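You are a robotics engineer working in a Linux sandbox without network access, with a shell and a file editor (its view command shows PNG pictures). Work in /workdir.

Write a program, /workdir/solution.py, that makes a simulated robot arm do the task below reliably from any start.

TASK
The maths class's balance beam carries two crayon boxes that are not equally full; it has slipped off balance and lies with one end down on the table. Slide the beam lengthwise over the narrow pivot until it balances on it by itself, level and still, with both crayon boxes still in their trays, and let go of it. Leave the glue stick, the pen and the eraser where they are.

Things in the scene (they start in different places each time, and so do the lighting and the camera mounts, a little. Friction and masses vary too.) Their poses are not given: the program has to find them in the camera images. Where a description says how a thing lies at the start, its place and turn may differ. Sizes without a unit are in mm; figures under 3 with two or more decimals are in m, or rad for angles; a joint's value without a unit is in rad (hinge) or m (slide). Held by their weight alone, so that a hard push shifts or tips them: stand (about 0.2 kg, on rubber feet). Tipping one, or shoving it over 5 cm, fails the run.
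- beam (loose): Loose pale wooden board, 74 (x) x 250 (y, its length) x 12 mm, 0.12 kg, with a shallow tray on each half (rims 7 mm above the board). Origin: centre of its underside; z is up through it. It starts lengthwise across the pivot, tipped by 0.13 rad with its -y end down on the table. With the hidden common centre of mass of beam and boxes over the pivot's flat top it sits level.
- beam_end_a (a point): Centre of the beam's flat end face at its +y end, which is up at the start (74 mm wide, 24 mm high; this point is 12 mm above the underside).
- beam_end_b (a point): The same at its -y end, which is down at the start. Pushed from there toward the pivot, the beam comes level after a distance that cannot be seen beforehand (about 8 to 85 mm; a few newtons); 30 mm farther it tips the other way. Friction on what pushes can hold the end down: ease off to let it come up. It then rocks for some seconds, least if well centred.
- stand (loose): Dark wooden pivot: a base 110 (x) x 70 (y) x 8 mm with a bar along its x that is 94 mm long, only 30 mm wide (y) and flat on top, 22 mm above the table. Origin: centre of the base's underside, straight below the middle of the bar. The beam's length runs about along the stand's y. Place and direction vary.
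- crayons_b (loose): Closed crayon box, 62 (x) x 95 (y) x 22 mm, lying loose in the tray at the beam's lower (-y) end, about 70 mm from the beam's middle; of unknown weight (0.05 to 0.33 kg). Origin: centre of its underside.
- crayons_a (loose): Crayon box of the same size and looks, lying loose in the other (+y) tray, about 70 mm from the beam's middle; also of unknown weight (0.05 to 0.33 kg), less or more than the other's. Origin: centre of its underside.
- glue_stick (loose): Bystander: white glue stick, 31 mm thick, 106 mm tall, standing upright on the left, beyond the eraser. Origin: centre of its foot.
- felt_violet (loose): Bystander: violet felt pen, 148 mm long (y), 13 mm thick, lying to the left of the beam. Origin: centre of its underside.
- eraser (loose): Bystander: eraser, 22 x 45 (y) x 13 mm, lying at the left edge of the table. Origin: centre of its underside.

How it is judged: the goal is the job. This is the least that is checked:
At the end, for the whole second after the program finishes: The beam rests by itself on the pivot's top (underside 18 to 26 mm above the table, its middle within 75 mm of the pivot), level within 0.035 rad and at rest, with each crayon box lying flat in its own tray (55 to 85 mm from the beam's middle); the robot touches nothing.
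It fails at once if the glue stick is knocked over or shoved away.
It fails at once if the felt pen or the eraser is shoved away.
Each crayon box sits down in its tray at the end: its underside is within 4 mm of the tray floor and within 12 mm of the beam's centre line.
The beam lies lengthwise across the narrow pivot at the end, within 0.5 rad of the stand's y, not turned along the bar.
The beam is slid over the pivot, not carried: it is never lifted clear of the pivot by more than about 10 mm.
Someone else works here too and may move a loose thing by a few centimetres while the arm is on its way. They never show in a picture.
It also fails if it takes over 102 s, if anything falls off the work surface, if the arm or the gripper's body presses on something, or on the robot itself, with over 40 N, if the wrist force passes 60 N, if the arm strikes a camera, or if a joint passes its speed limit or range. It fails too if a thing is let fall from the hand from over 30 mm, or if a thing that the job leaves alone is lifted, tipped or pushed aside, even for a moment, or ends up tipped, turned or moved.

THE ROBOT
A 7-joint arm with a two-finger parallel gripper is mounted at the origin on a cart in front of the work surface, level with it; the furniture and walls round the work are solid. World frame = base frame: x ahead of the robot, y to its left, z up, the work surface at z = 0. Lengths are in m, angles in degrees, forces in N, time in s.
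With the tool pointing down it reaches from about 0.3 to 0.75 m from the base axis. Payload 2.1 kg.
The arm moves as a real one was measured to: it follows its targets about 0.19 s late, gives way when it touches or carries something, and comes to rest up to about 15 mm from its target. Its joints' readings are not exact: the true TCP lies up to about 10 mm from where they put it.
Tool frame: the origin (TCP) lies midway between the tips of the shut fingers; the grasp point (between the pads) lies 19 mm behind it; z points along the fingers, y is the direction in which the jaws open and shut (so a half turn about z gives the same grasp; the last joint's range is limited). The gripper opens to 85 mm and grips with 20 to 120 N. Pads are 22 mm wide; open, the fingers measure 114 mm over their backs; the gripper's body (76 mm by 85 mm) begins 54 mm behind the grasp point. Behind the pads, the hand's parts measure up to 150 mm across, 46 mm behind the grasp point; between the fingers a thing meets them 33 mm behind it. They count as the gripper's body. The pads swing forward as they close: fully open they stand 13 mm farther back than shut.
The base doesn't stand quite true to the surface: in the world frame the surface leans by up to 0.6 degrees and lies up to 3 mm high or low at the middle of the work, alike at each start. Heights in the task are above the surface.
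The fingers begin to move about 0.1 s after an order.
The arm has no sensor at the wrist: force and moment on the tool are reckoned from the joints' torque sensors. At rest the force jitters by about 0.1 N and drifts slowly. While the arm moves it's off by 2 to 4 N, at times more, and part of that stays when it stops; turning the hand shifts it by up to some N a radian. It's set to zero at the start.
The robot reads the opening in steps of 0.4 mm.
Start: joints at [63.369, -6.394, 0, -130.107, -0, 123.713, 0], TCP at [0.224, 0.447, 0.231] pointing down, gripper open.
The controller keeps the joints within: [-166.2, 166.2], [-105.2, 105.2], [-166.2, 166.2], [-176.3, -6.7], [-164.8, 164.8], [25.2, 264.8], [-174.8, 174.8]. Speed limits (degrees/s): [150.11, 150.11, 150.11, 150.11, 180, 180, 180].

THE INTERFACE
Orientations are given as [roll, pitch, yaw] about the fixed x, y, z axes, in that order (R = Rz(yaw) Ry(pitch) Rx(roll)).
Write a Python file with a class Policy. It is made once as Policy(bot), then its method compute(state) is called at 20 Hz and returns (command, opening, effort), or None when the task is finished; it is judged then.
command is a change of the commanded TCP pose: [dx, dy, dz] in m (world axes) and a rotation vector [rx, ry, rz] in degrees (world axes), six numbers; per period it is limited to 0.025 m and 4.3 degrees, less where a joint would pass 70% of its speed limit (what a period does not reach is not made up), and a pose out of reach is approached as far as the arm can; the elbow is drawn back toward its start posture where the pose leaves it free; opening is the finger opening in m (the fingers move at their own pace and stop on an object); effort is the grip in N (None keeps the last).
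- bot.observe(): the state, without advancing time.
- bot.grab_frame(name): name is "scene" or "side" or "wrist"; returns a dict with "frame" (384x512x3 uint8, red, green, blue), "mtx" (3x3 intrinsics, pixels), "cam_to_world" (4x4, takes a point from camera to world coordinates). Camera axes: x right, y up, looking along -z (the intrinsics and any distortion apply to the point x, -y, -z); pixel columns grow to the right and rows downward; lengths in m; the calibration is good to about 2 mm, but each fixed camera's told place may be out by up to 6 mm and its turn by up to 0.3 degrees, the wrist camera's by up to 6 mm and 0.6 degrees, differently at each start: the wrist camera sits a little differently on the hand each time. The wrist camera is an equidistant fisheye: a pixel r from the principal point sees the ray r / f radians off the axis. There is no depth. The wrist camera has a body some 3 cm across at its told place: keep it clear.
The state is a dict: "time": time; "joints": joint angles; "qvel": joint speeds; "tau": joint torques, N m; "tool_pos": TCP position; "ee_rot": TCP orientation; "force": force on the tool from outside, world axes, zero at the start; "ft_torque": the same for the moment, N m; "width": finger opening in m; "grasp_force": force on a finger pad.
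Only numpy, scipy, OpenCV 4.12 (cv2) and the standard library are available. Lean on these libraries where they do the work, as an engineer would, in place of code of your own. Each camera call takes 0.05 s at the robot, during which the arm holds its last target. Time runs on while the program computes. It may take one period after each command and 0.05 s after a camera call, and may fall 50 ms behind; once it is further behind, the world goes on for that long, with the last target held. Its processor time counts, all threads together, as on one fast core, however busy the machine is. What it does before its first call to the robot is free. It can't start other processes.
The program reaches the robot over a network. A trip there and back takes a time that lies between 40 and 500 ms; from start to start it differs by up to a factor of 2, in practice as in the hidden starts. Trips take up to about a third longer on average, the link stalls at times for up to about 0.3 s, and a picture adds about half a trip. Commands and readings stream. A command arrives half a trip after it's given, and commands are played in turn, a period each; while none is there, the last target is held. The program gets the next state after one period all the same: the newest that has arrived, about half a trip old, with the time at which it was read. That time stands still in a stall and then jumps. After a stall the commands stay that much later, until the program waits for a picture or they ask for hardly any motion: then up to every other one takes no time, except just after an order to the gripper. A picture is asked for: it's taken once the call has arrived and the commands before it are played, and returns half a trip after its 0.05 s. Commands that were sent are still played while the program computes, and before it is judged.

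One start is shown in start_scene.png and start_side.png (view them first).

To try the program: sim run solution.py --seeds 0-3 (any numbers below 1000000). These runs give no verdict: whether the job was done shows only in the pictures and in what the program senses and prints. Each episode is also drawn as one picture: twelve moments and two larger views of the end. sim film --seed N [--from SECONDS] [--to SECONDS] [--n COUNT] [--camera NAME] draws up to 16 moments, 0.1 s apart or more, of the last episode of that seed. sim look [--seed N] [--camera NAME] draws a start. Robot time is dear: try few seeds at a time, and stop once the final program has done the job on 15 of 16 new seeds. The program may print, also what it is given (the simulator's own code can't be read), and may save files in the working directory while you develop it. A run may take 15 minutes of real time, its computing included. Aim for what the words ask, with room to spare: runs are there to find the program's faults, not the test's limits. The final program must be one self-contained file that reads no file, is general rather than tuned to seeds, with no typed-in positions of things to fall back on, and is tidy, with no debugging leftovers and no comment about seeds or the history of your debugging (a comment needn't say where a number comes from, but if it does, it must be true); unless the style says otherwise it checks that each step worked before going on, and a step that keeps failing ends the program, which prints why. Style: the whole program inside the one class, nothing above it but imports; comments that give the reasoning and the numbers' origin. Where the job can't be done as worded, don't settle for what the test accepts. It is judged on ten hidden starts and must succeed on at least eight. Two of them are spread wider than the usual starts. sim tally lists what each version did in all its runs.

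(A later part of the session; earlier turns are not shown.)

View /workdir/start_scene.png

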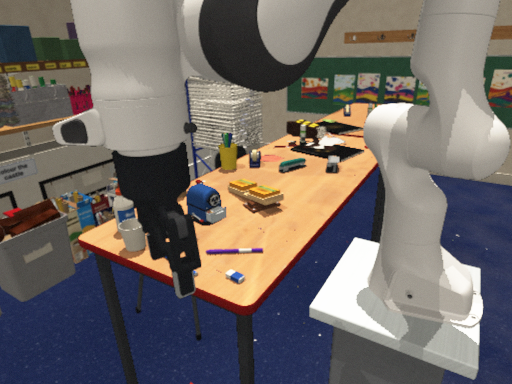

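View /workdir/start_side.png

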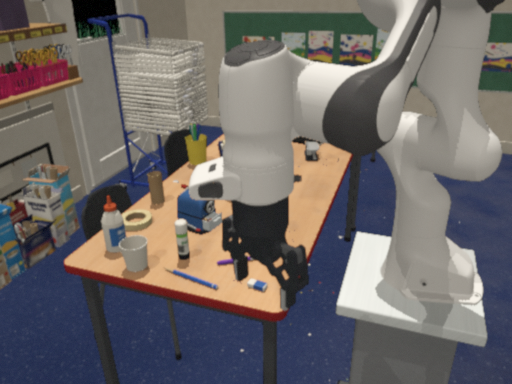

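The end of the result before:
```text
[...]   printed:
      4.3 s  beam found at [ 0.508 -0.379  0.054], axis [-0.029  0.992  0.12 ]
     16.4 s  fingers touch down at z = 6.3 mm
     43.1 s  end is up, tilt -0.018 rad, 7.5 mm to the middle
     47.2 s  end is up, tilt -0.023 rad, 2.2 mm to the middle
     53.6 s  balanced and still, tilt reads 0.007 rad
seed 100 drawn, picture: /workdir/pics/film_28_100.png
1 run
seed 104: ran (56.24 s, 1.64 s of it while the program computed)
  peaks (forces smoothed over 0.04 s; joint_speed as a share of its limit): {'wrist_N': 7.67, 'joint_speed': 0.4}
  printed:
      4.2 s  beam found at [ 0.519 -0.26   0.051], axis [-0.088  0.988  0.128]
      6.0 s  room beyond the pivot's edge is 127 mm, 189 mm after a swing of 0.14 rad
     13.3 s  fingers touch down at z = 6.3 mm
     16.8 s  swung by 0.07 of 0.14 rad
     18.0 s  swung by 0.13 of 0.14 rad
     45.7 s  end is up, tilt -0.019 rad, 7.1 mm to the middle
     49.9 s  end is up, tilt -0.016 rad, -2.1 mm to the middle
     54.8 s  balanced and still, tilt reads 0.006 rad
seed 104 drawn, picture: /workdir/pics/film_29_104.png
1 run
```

```bash
cd /workdir; sim run solution.py --seeds 200-207 > data/f1.txt; grep -v "stroke:\|printed\|drawn" data/f1.txt; grep -o "moved [-0-9.]* mm, [-0-9.]*" data/f1.txt | awk '{if($2>m)m=$2; a=$4<0?-$4:$4; if(a>b)b=a}END{print "max stroke",m,"max aside",b}'
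```

```text
seed 200: ran (53.02 s, 2.43 s of it while the program computed)
  peaks (forces smoothed over 0.04 s; joint_speed as a share of its limit): {'wrist_N': 3.47, 'joint_speed': 0.43}
      4.3 s  beam found at [ 0.449 -0.302  0.046], axis [-0.149  0.979  0.142]
     13.6 s  fingers touch down at z = 6.2 mm
     40.9 s  end is up, tilt -0.007 rad, 6.3 mm to the middle
     45.5 s  end is up, tilt -0.018 rad, 1.5 mm to the middle
     51.5 s  balanced and still, tilt reads 0.011 rad
seed 201: ran (56.45 s, 1.86 s of it while the program computed)
  peaks (forces smoothed over 0.04 s; joint_speed as a share of its limit): {'wrist_N': 3.35, 'joint_speed': 0.39}
      4.2 s  beam found at [ 0.536 -0.251  0.051], axis [-0.621  0.775  0.115]
     15.0 s  fingers touch down at z = 7.6 mm
     44.8 s  end is up, tilt -0.022 rad, 5.5 mm to the middle
     49.0 s  end is up, tilt -0.027 rad, 0.2 mm to the middle
     54.9 s  balanced and still, tilt reads 0.014 rad
seed 202: ran (48.51 s, 1.64 s of it while the program computed)
  peaks (forces smoothed over 0.04 s; joint_speed as a share of its limit): {'wrist_N': 7.55, 'joint_speed': 0.39}
      4.2 s  beam found at [ 0.525 -0.237  0.051], axis [-0.737  0.668  0.105]
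     15.4 s  fingers touch down at z = 7.7 mm
     36.5 s  end is up, tilt -0.018 rad, 7.4 mm to the middle
     40.6 s  end is up, tilt -0.026 rad, 0.3 mm to the middle
     47.0 s  balanced and still, tilt reads 0.013 rad
seed 203: ran (40.07 s, 1.13 s of it while the program computed)
  peaks (forces smoothed over 0.04 s; joint_speed as a share of its limit): {'wrist_N': 6.99, 'joint_speed': 0.39}
      4.4 s  beam found at [ 0.493 -0.236  0.049], axis [-0.216  0.97   0.114]
     14.1 s  fingers touch down at z = 6.6 mm
     29.5 s  end is up, tilt -0.016 rad, 7.0 mm to the middle
     33.7 s  end is up, tilt -0.015 rad, 1.0 mm to the middle
     38.7 s  balanced and still, tilt reads 0.016 rad
seed 204: ran (44.19 s, 2.08 s of it while the program computed)
  peaks (forces smoothed over 0.04 s; joint_speed as a share of its limit): {'wrist_N': 7.74, 'joint_speed': 0.36}
      4.4 s  beam found at [ 0.482 -0.218  0.051], axis [-0.198  0.974  0.108]
     14.0 s  fingers touch down at z = 6.4 mm
     33.4 s  end is up, tilt -0.022 rad, 6.6 mm to the middle
     37.7 s  end is up, tilt -0.022 rad, 0.0 mm to the middle
     42.7 s  balanced and still, tilt reads 0.025 rad
seed 205: ran (53.72 s, 2.56 s of it while the program computed)
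  peaks (forces smoothed over 0.04 s; joint_speed as a share of its limit): {'wrist_N': 3.47, 'joint_speed': 0.36}
      4.5 s  beam found at [ 0.465 -0.253  0.054], axis [-0.131  0.984  0.118]
     13.8 s  fingers touch down at z = 6.3 mm
     41.7 s  end is up, tilt -0.011 rad, 7.2 mm to the middle
     46.4 s  end is up, tilt -0.017 rad, 2.5 mm to the middle
     52.2 s  balanced and still, tilt reads 0.013 rad
seed 206: ran (49.28 s, 1.92 s of it while the program computed)
  peaks (forces smoothed over 0.04 s; joint_speed as a share of its limit): {'wrist_N': 8.38, 'joint_speed': 0.51}
      4.2 s  beam found at [ 0.432 -0.347  0.05 ], axis [-0.368  0.92   0.132]
     15.3 s  fingers touch down at z = 6.3 mm
     38.5 s  end is up, tilt -0.017 rad, 6.7 mm to the middle
     42.8 s  end is up, tilt -0.021 rad, -3.0 mm to the middle
     47.8 s  balanced and still, tilt reads 0.013 rad
seed 207: ran (52.83 s, 2.7 s of it while the program computed)
  peaks (forces smoothed over 0.04 s; joint_speed as a share of its limit): {'wrist_N': 5.83, 'joint_speed': 0.44}
      4.3 s  beam found at [ 0.514 -0.288  0.055], axis [-0.583  0.803  0.126]
     15.8 s  fingers touch down at z = 7.3 mm
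     38.0 s  end is up, tilt -0.016 rad, 7.1 mm to the middle
     42.7 s  end is up, tilt -0.025 rad, 1.6 mm to the middle
     51.4 s  balanced and still, tilt reads 0.013 rad
8 run
max stroke 15.9 max aside 3.1
```

```bash
cd /workdir; sim run solution.py --seeds 208-215 > data/f2.txt; grep -v "stroke:\|printed\|drawn" data/f2.txt; grep -o "moved [-0-9.]* mm, [-0-9.]*" data/f2.txt | awk '{if($2>m)m=$2; a=$4<0?-$4:$4; if(a>b)b=a}END{print "max stroke",m,"max aside",b}'; python3 - <<'E'
import cv2,glob,numpy as np
for k,rg in enumerate((range(200,208),range(208,216))):
    ims=[]
    for s in rg:
        im=cv2.imread(glob.glob(f'pics/film_*_{s}.png')[0]); 
        a=im[675:1005,130:460]; b=cv2.resize(im[840:1005,810:1010],(400,330),interpolation=cv2.INTER_CUBIC)
        t=np.hstack([a,b]); cv2.putText(t,str(s),(5,40),0,.8,(255,255,255),2); ims.append(t)
    cv2.imwrite(f'data/end{k}.png',np.vstack([np.hstack(ims[i:i+2]) for i in range(0,8,2)]))
E
```

View /workdir/data/end0.png

View /workdir/data/end1.png

```text
seed 208: ran (47.66 s, 1.37 s of it while the program computed)
  peaks (forces smoothed over 0.04 s; joint_speed as a share of its limit): {'wrist_N': 6.73, 'joint_speed': 0.36}
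      4.3 s  beam found at [ 0.531 -0.297  0.055], axis [-0.609  0.783  0.126]
     15.4 s  fingers touch down at z = 7.1 mm
     36.1 s  end is up, tilt -0.019 rad, 6.5 mm to the middle
     40.1 s  end is up, tilt -0.020 rad, -1.4 mm to the middle
     46.2 s  balanced and still, tilt reads 0.005 rad
seed 209: ran (51.43 s, 1.4 s of it while the program computed)
  peaks (forces smoothed over 0.04 s; joint_speed as a share of its limit): {'wrist_N': 8.29, 'joint_speed': 0.33}
      4.3 s  beam found at [ 0.457 -0.304  0.056], axis [0.023 0.991 0.133]
     14.3 s  fingers touch down at z = 5.9 mm
     40.3 s  end is up, tilt -0.016 rad, 6.8 mm to the middle
     44.8 s  end is up, tilt -0.015 rad, -2.2 mm to the middle
     50.0 s  balanced and still, tilt reads 0.001 rad
seed 210: ran (62.97 s, 2.26 s of it while the program computed)
  peaks (forces smoothed over 0.04 s; joint_speed as a share of its limit): {'wrist_N': 8.54, 'joint_speed': 0.42}
      4.5 s  beam found at [ 0.51  -0.262  0.053], axis [-0.643  0.753  0.141]
     16.1 s  fingers touch down at z = 7.4 mm
     49.5 s  end is up, tilt -0.014 rad, 5.2 mm to the middle
     54.4 s  end is up, tilt -0.014 rad, -7.7 mm to the middle
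     61.4 s  balanced and still, tilt reads 0.001 rad
seed 211: ran (48.8 s, 2.21 s of it while the program computed)
  peaks (forces smoothed over 0.04 s; joint_speed as a share of its limit): {'wrist_N': 6.84, 'joint_speed': 0.43}
      4.4 s  beam found at [ 0.498 -0.292  0.053], axis [-0.664  0.736  0.134]
     15.6 s  fingers touch down at z = 7.3 mm
     36.1 s  end is up, tilt -0.024 rad, 6.7 mm to the middle
     40.3 s  end is up, tilt -0.025 rad, -2.0 mm to the middle
     47.3 s  balanced and still, tilt reads 0.011 rad
seed 212: ran (49.1 s, 1.97 s of it while the program computed)
  peaks (forces smoothed over 0.04 s; joint_speed as a share of its limit): {'wrist_N': 10.43, 'joint_speed': 0.35}
      4.3 s  beam found at [ 0.509 -0.344  0.057], axis [-0.802  0.588  0.105]
     17.1 s  fingers touch down at z = 7.2 mm
     35.7 s  end is up, tilt -0.025 rad, 6.7 mm to the middle
     40.5 s  end is up, tilt -0.034 rad, -0.4 mm to the middle
     47.6 s  balanced and still, tilt reads 0.020 rad
seed 213: ran (49.48 s, 2.11 s of it while the program computed)
  peaks (forces smoothed over 0.04 s; joint_speed as a share of its limit): {'wrist_N': 8.71, 'joint_speed': 0.39}
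      4.4 s  beam found at [ 0.487 -0.214  0.054], axis [-0.373  0.919  0.127]
     14.7 s  fingers touch down at z = 6.7 mm
     38.8 s  end is up, tilt -0.012 rad, 6.2 mm to the middle
     43.0 s  end is up, tilt -0.016 rad, 0.1 mm to the middle
     48.0 s  balanced and still, tilt reads 0.001 rad
seed 214: ran (38.65 s, 1.36 s of it while the program computed)
  peaks (forces smoothed over 0.04 s; joint_speed as a share of its limit): {'wrist_N': 6.73, 'joint_speed': 0.45}
      4.2 s  beam found at [ 0.478 -0.34   0.054], axis [-0.846  0.523  0.101]
     15.1 s  fingers touch down at z = 7.4 mm
     26.8 s  end is up, tilt -0.007 rad, 7.3 mm to the middle
     30.9 s  end is up, tilt -0.029 rad, -0.1 mm to the middle
     37.2 s  balanced and still, tilt reads 0.007 rad
seed 215: ran (50.66 s, 2.23 s of it while the program computed)
  peaks (forces smoothed over 0.04 s; joint_speed as a share of its limit): {'wrist_N': 9.18, 'joint_speed': 0.46}
      4.2 s  beam found at [ 0.463 -0.359  0.052], axis [-0.837  0.532  0.127]
     15.7 s  fingers touch down at z = 7.1 mm
     38.7 s  end is up, tilt -0.028 rad, 6.2 mm to the middle
     42.9 s  end is up, tilt -0.030 rad, 0.2 mm to the middle
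     49.3 s  balanced and still, tilt reads 0.021 rad
8 run
max stroke 12.8 max aside 3.5
```

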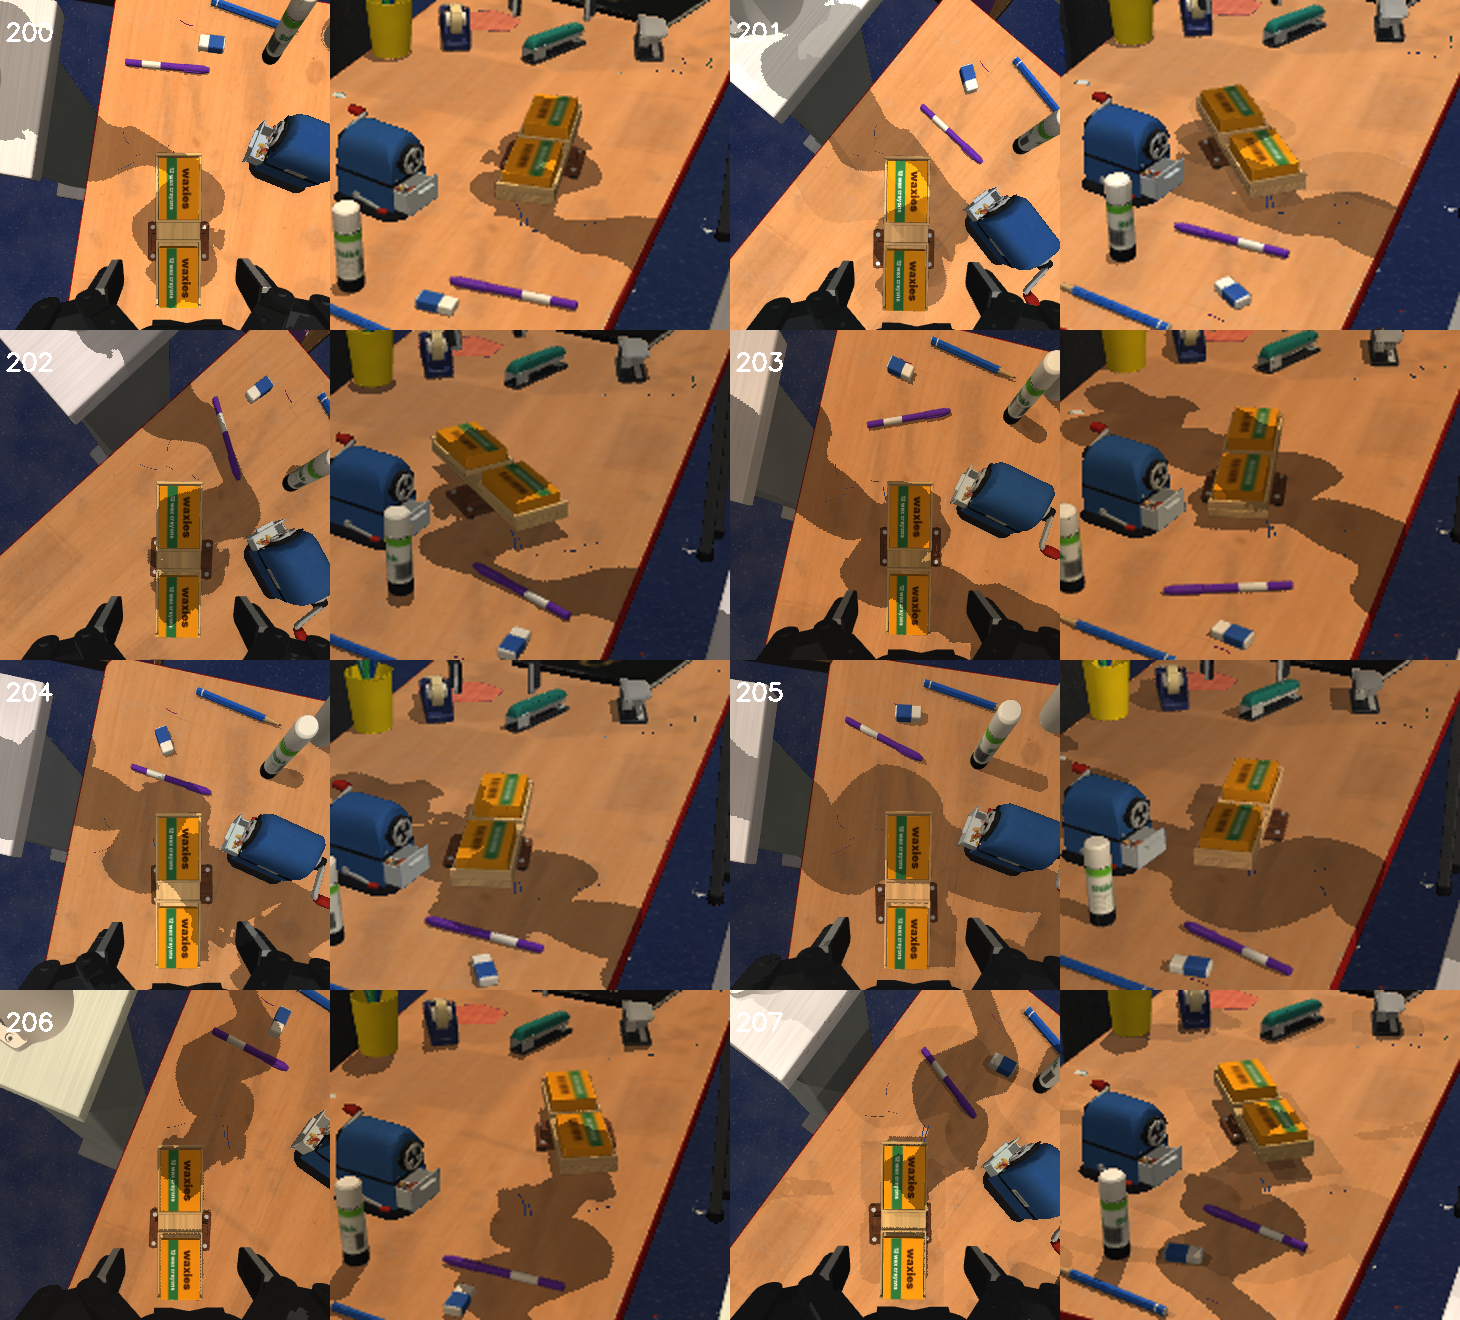

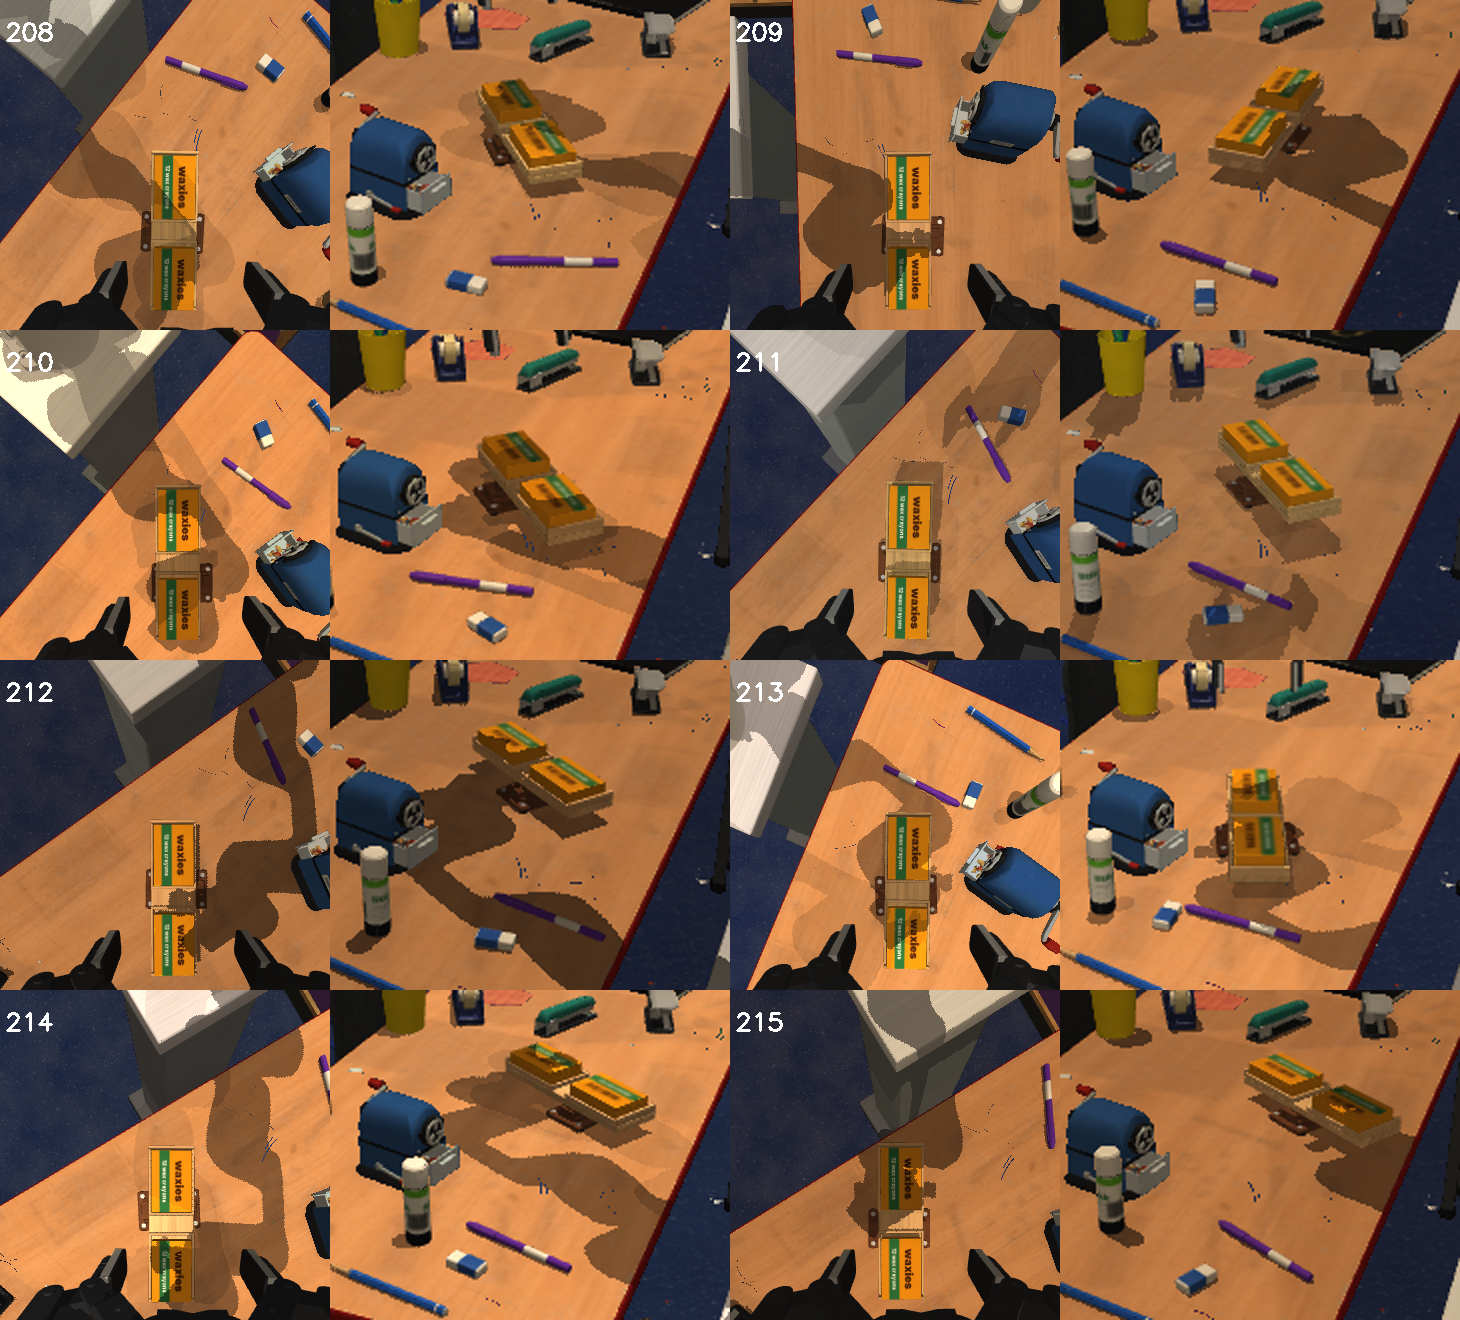

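```bash
cd /workdir; sed -n '/^seed 210: /,/^seed 211: /p' data/f2.txt; grep -B6 "moved 15.9" data/f1.txt; sim tally; awk 'length>100{print FNR": "length}' solution.py; grep -n -i "seed\|open(\|pickle\|debug" solution.py; ls -l --time-style=full-iso solution.py data/f1.txt
```

```bash
cd /workdir; sed -n '134,400p' solution.py
```

```text
seed 210: ran (62.97 s, 2.26 s of it while the program computed)
  peaks (forces smoothed over 0.04 s; joint_speed as a share of its limit): {'wrist_N': 8.54, 'joint_speed': 0.42}
  printed:
      4.5 s  beam found at [ 0.51  -0.262  0.053], axis [-0.643  0.753  0.141]
     16.1 s  fingers touch down at z = 7.4 mm
     20.9 s  stroke: moved 3.7 mm, 0.5 mm aside, tilt 0.124 rad
     23.6 s  stroke: moved 7.6 mm, 1.0 mm aside, tilt 0.131 rad
     26.4 s  stroke: moved 10.4 mm, 1.2 mm aside, tilt 0.141 rad
     29.3 s  stroke: moved 9.3 mm, 1.3 mm aside, tilt 0.151 rad
     31.9 s  stroke: moved 8.8 mm, 1.2 mm aside, tilt 0.163 rad
     34.6 s  stroke: moved 9.6 mm, 1.2 mm aside, tilt 0.181 rad
     37.4 s  stroke: moved 9.5 mm, 1.2 mm aside, tilt 0.198 rad
     40.1 s  stroke: moved 9.1 mm, 1.2 mm aside, tilt 0.216 rad
     43.0 s  stroke: moved 4.4 mm, 0.8 mm aside, tilt 0.227 rad
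     47.2 s  stroke: moved 9.7 mm, 1.5 mm aside, tilt 0.046 rad
     49.5 s  end is up, tilt -0.014 rad, 5.2 mm to the middle
     52.6 s  stroke: moved 12.8 mm, 2.4 mm aside, tilt -0.011 rad
     54.4 s  end is up, tilt -0.014 rad, -7.7 mm to the middle
     61.4 s  balanced and still, tilt reads 0.001 rad
seed 211: ran (48.8 s, 2.21 s of it while the program computed)
     42.7 s  balanced and still, tilt reads 0.025 rad
seed 205: ran (53.72 s, 2.56 s of it while the program computed)
  peaks (forces smoothed over 0.04 s; joint_speed as a share of its limit): {'wrist_N': 3.47, 'joint_speed': 0.36}
  printed:
      4.5 s  beam found at [ 0.465 -0.253  0.054], axis [-0.131  0.984  0.118]
     13.8 s  fingers touch down at z = 6.3 mm
     18.9 s  stroke: moved 15.9 mm, 2.0 mm aside, tilt 0.126 rad
version 1, dev/probe1.py: 1 runs, on seeds 0; peak wrist force 0 N, highest fall 0 mm, largest shift of a thing to be left alone 0 mm
version 2, dev/probe2.py: 3 runs, on seeds 2,5,8; peak wrist force 2 N, highest fall 0 mm, largest shift of a thing to be left alone 0 mm
version 3, dev/dbg.py: 1 runs, on seeds 8; peak wrist force 7 N, highest fall 1 mm, largest shift of a thing to be left alone 0 mm
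version 4, dev/dbg.py: 3 runs, on seeds 2,5,10; peak wrist force 11 N, highest fall 2 mm, largest shift of a thing to be left alone 0 mm
version 5, dev/dbg.py: 2 runs, on seeds 2,10; peak wrist force 38 N, highest fall 0 mm, largest shift of a thing to be left alone 0 mm
version 6, dev/dbg.py: 4 runs, on seeds 10,22,39,42; peak wrist force 9 N, highest fall 1 mm, largest shift of a thing to be left alone 0 mm
version 7, dev/dbg.py: 2 runs, on seeds 4,17; peak wrist force 9 N, highest fall 2 mm, largest shift of a thing to be left alone 0 mm
version 8, dev/dbg.py: 1 runs, on seeds 2; peak wrist force 8 N, highest fall 1 mm, largest shift of a thing to be left alone 0 mm
version 9, dev/dbg.py: 2 runs, on seeds 11,43; peak wrist force 9 N, highest fall 3 mm, largest shift of a thing to be left alone 0 mm
version 10, solution.py: 6 runs, on seeds 100-105; peak wrist force 7 N, highest fall 1 mm, largest shift of a thing to be left alone 0 mm
version 11, dev/dbg.py: 2 runs, on seeds 100,104; peak wrist force 2 N, highest fall 0 mm, largest shift of a thing to be left alone 0 mm
version 12, solution.py as it stands: 18 runs, on seeds 100,104,200-215; peak wrist force 10 N, highest fall 3 mm, largest shift of a thing to be left alone 0 mm
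-rw-r--r-- 1 agent agent  8339 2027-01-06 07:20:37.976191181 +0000 data/f1.txt
-rw-r--r-- 1 agent agent 31931 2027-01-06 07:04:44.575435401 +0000 solution.py
```

```text
    def inspect(self):
        """Watch the whole beam from above until it is still; returns its uphill axis."""
        # From here the camera sees both boxes and the table beyond the high end. A step
        # aside moves the hand's shadow, should that spoil the view.
        for aside in (0.0, 0.04, -0.04):
            station = (self.centre * [1, 1, 0] - 0.01 * self.ahead
                       + aside * self.left_of(self.ahead) + 0.21 * self.UP)
            self.opening = 0.085
            yield from self.move(station, self.ahead, lean=np.radians(15))
            yield from self.hold(0.5)
            slopes = []
            while (axis := self.pair_up((yield from self.look(0.15)))) is not None:
                slopes.append(axis[2] * np.sign(axis @ self.ahead))
                # Two looks settle that it lies down; level takes four, to catch any rocking.
                # From this far the slope jitters by about 0.005.
                needed = 2 if axis[2] > self.LEVEL else 4
                if len(slopes) >= needed and np.ptp(slopes[-needed:]) < 0.012:
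                    return axis
                if len(slopes) > 25:
                    raise RuntimeError("the beam keeps rocking")
            yield from self.search()
        raise RuntimeError("cannot get a steady view of the beam")

    def plan_swing(self):
        """The turn about the pivot that best frees the high end's way; 0 if none is needed."""
        # The beam turns about the pivot's near edge, where it rests.
        hinge = self.centre + (self.to_pivot - self.PIVOT_WIDTH / 2) * self.ahead
        # What is under 30 mm across (pen, eraser) is low enough to pass under the beam.
        things = self.obstacles(hinge, 0.030) - hinge[:2]
        needed = self.HALF_LENGTH + self.MASS_OFFSET + self.PIVOT_WIDTH / 2 + self.STEP

        def room(angle):
            ahead = self.turned(self.ahead, angle)
            along, aside = things @ ahead[:2], things @ self.left_of(ahead)[:2]
            # 8 mm spare on each side; the first 65 mm hold only the stand itself.
            in_way = (np.abs(aside) < self.HALF_WIDTH + 0.008) & (along > 0.065)
            return along[in_way].min(initial=needed)

        # Each 0.1 rad must win 4 mm: the far end of the travel is seldom needed.
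        angles = [0.0, *(np.linspace(-self.MAX_SWING, self.MAX_SWING, 37) - self.swung)]
        best = max(angles, key=lambda angle: room(angle) - 0.04 * abs(angle))
        if room(0.0) < needed:
            self.report(f"room beyond the pivot's edge is {room(0.0) * 1000:.0f} mm, "
                        f"{room(best) * 1000:.0f} mm after a swing of {best:.2f} rad")
        return best if abs(best) > 0.03 else 0.0

    def swing(self, end, angle):
        """Turn the beam on the pivot by pushing the low end's side with the shut fingers.
        Returns the end's new place, or None if the beam is lost or no longer lies down."""
        sign = np.sign(angle)
        along = 0.025                       # contact this far from the end
        touching = self.HALF_WIDTH + 0.013  # the shut fingers are about 26 mm across
        self.opening = 0.0
        seen = yield from self.approach(end, along, sign * (touching + self.ENTRY_GAP))
        if seen is not None:
            start = self.ahead
            lever = self.HALF_LENGTH + self.to_pivot - self.PIVOT_WIDTH / 2 - along
            hinge = (seen[0] + (along + lever) * start) * [1, 1, 0]
            goal = self.turned(start, angle)
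            spot = hinge - lever * goal + sign * touching * self.left_of(goal)
            yield from self.move(spot + (self.table + self.END_HEIGHT) * self.UP, goal, 0.06)
            for _ in range(4):
                seen = self.track((yield from self.look()), seen[0])
                if seen is None:
                    break
                self.ahead = self.flat(seen[1])
                rest = np.arcsin(self.left_of(self.ahead) @ goal)
                self.report(f"swung by {angle - rest:.2f} of {angle:.2f} rad")
                if rest * sign < 0.025:
                    break
                yield from self.glide(-lever * rest * self.left_of(goal), 0.06)
            else:
                raise RuntimeError("the beam does not turn")
            self.swung += np.arcsin(self.left_of(start) @ self.ahead)
        yield from self.withdraw(sign * self.left_of(self.ahead))
        return None if seen is None or seen[1][2] < self.LEVEL else seen[0]

    def push_until_level(self, end):
        """One go at the low end. Returns early if the beam is not where it should be."""
        self.opening = self.PUSH_OPENING
        seen = yield from self.approach(end, -self.PAD_HALF - self.ENTRY_GAP, 0.0)
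        if seen is None:
            return
        end, axis = seen
        self.line = end
        # First guess: half a pad less the arm's give, erring toward a short stroke.
        # Each stroke that moves the beam corrects it, camera error included.
        self.lead = self.PAD_HALF - 0.006
        while True:
            before, tilt = end, axis[2]
            # By now any centre of mass would have crossed the whole pivot.
            if self.to_pivot < -self.MASS_OFFSET - self.PIVOT_WIDTH:
                raise RuntimeError("the beam has not come level in its whole travel")
            seen = yield from self.advance(before, self.STEP, self.END_HEIGHT)
            if seen is None:
                return
            end, axis = seen
            if self.has_risen(before, end):
                break

        # A tilted beam comes up only once its raised centre of mass is beyond the
        # pivot's edge, by height * tilt. That happened within the last stroke.
        edge = (before + end) @ self.ahead / 2 - self.MASS_HEIGHT * tilt
        goal = edge + self.PIVOT_WIDTH / 2
        for _ in range(2):
            seen = yield from self.watch_until_calm(end)
            if seen is None:
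                return
            end, axis = seen
            rest = goal - end @ self.ahead
            self.report(f"end is up, tilt {axis[2]:.3f} rad, {rest * 1000:.1f} mm to the middle")
            if abs(axis[2]) > self.LEVEL or rest < 0.003:
                return
            # With the fingers newly raised, the stroke comes out about 2 mm longer.
            height = self.PIVOT_HEIGHT + self.END_HEIGHT
            if (yield from self.advance(end, max(rest - 0.002, 0.003), height)) is None:
                return

    def approach(self, end, along, aside):
        """Bring the fingertips down by the low end, at the given offsets from it.

        The beam may be moved meanwhile, so it is looked at again at each stage.
        Returns (end, axis), or None if it is lost or no longer lies down.
        """
        hovering = True
        for _ in range(7):
            # First above the boxes (up to 0.075 high), then just short of the table.
            height, speed = (0.085, 0.25) if hovering else (0.022, 0.07)
            spot = end * [1, 1, 0] + along * self.ahead + aside * self.left_of(self.ahead)
            yield from self.move(spot + height * self.UP, self.ahead, speed)
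            seen = self.track((yield from self.look()), end)
            if seen is None or seen[1][2] < self.LEVEL:
                self.report("the low end is no longer there")
                return None
            shift = np.linalg.norm((seen[0] - end)[:2])
            turn = np.linalg.norm(self.flat(seen[1]) - self.ahead)
            end, self.ahead = seen[0], self.flat(seen[1])
            if shift > 0.012 or turn > 0.08:
                self.report(f"the beam has moved by {shift * 1000:.0f} mm, lining up again")
                if not hovering:
                    yield from self.withdraw(self.UP)
                hovering = True
            elif hovering:
                hovering = False
            elif self.table is None:
                self.table = yield from self.feel_table()
                lids = yield from self.look()
                return None if self.table is None else self.track(lids, end)
            else:
                return seen
        raise RuntimeError("cannot line up with the beam's end")

    def feel_table(self):
        """Find the table by touch: the end face is 24 mm high, and the joint readings
        alone may be 10 mm out. Returns the TCP's height there, or None if too high."""
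        rest = self.state["force"][2]
        for _ in range(120):
            if self.state["force"][2] - rest > 5.0:  # above the 2-4 N error in motion
                break
            # 12 mm/s keeps the overshoot small however late the readings come.
            yield [0, 0, -0.012 * self.PERIOD, 0, 0, 0]
        else:
            raise RuntimeError("felt no table beside the beam")
        height = self.tcp()[2]
        self.report(f"fingers touch down at z = {height * 1000:.1f} mm")
        # The target is by now some 15 mm under the table, the arm being that soft.
        yield from self.glide(0.028 * self.UP, 0.08)
        # 10 mm of joint error, 5 of table height and 2 of finger lean: no table is higher.
        return height if height < 0.017 else None

    def advance(self, end, distance, height):
        """Push the end on by distance at the given height, ease off and look.

        Repeats with a longer stroke until the beam has moved. Returns (end, axis), or
        None if the beam is lost, stuck or has left the push line.
        """
        side = self.left_of(self.ahead)
        for _ in range(3):
            # The leaning pads' front edge is 4 mm above the edge that felt the table,
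            # and the arm sags about 2 mm as it pushes.
            rise = self.table + height - 0.002 - self.tcp()[2]
            trim = (self.line - self.tcp()) @ side * side + rise * self.UP
            sent = end @ self.ahead + distance - self.lead
            stroke = sent - self.tcp() @ self.ahead
            yield from self.move(self.tcp() + trim, self.ahead, 0.08)
            self.trail.clear()
            # The beam creeps sideways stroke by stroke; aim it back at the line.
            steer = np.clip((self.line - end) @ side / 0.03, -0.2, 0.2)
            yield from self.glide(stroke * (self.ahead + steer * side), 0.06)
            yield from self.hold(0.3)
            seen = self.track((yield from self.ease_off()), end)
            if seen is None:
                self.report("the end is blocked or out of sight")
                return None
            moved = (seen[0] - end) @ self.ahead
            aside = (seen[0] - self.line) @ side
            self.report(f"stroke: moved {moved * 1000:.1f} mm, {aside * 1000:.1f} mm aside, "
                        f"tilt {seen[1][2]:.3f} rad")
            if abs(aside) > 0.015 or not -0.005 < moved < distance + 0.012:
                self.report("the beam is not where it was pushed")
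                return None
            if moved > 0.0015 or self.has_risen(end, seen[0]):
                self.lead = seen[0] @ self.ahead - sent
                self.to_pivot -= moved
                return seen
            self.lead -= 0.7 * distance
        self.report("the beam does not move when pushed")
        return None

    def ease_off(self):
        """Draw the fingers back until they are clear of the end. Returns the lids then
        seen; none if the fingers stay pressed against it."""
        for back in (self.EASE_OFF, 0.008):
            yield from self.glide(-back * self.ahead, 0.10)
            # The end needs about half a second to come up once it is let go.
            lids = yield from self.look(0.8)
            if np.max((np.array(self.trail) - self.tcp()) @ self.ahead) > self.CLEARANCE:
                return lids
        return []

    @staticmethod
    def has_risen(before, after):
        """Coming level lifts the end by 22 mm; rocking never takes it this low again."""
        return after[2] > before[2] + 0.004

    def watch_until_calm(self, end):
        """Wait until the raised end hardly rocks; returns (end, axis) or None."""
        heights = []
        for _ in range(25):
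            seen = self.track((yield from self.look(0.1)), end)
            if seen is None:
                self.report("lost sight of the raised end")
                return None
            heights.append(seen[0][2])
            if len(heights) >= 3 and np.ptp(heights[-3:]) < 0.002:
                return seen
        raise RuntimeError("the beam keeps rocking")

    def withdraw(self, away):
        """Move away from the beam before rising, so as not to brush it."""
        yield from self.glide(0.022 * away + 0.004 * self.UP, 0.10)
        yield from self.glide(0.08 * self.UP, 0.25)
        yield from self.look(0.4)

    # ------------------------------------------------------------------ motion

    def tcp(self):
        return np.array(self.state["tool_pos"])

    @staticmethod
    def heading(angle):
        return np.array([np.cos(angle), np.sin(angle), 0.0])

    @staticmethod
    def flat(vector):
        return np.array([vector[0], vector[1], 0.0]) / np.hypot(vector[0], vector[1])

    @staticmethod
    def left_of(direction):
        return np.array([-direction[1], direction[0], 0.0])

    def turned(self, direction, angle):
        return np.cos(angle) * direction + np.sin(angle) * self.left_of(direction)

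    def move(self, position, ahead, speed=0.35, lean=LEAN):
        """Go from the pose last read, which also takes out the arm's standing error.
```

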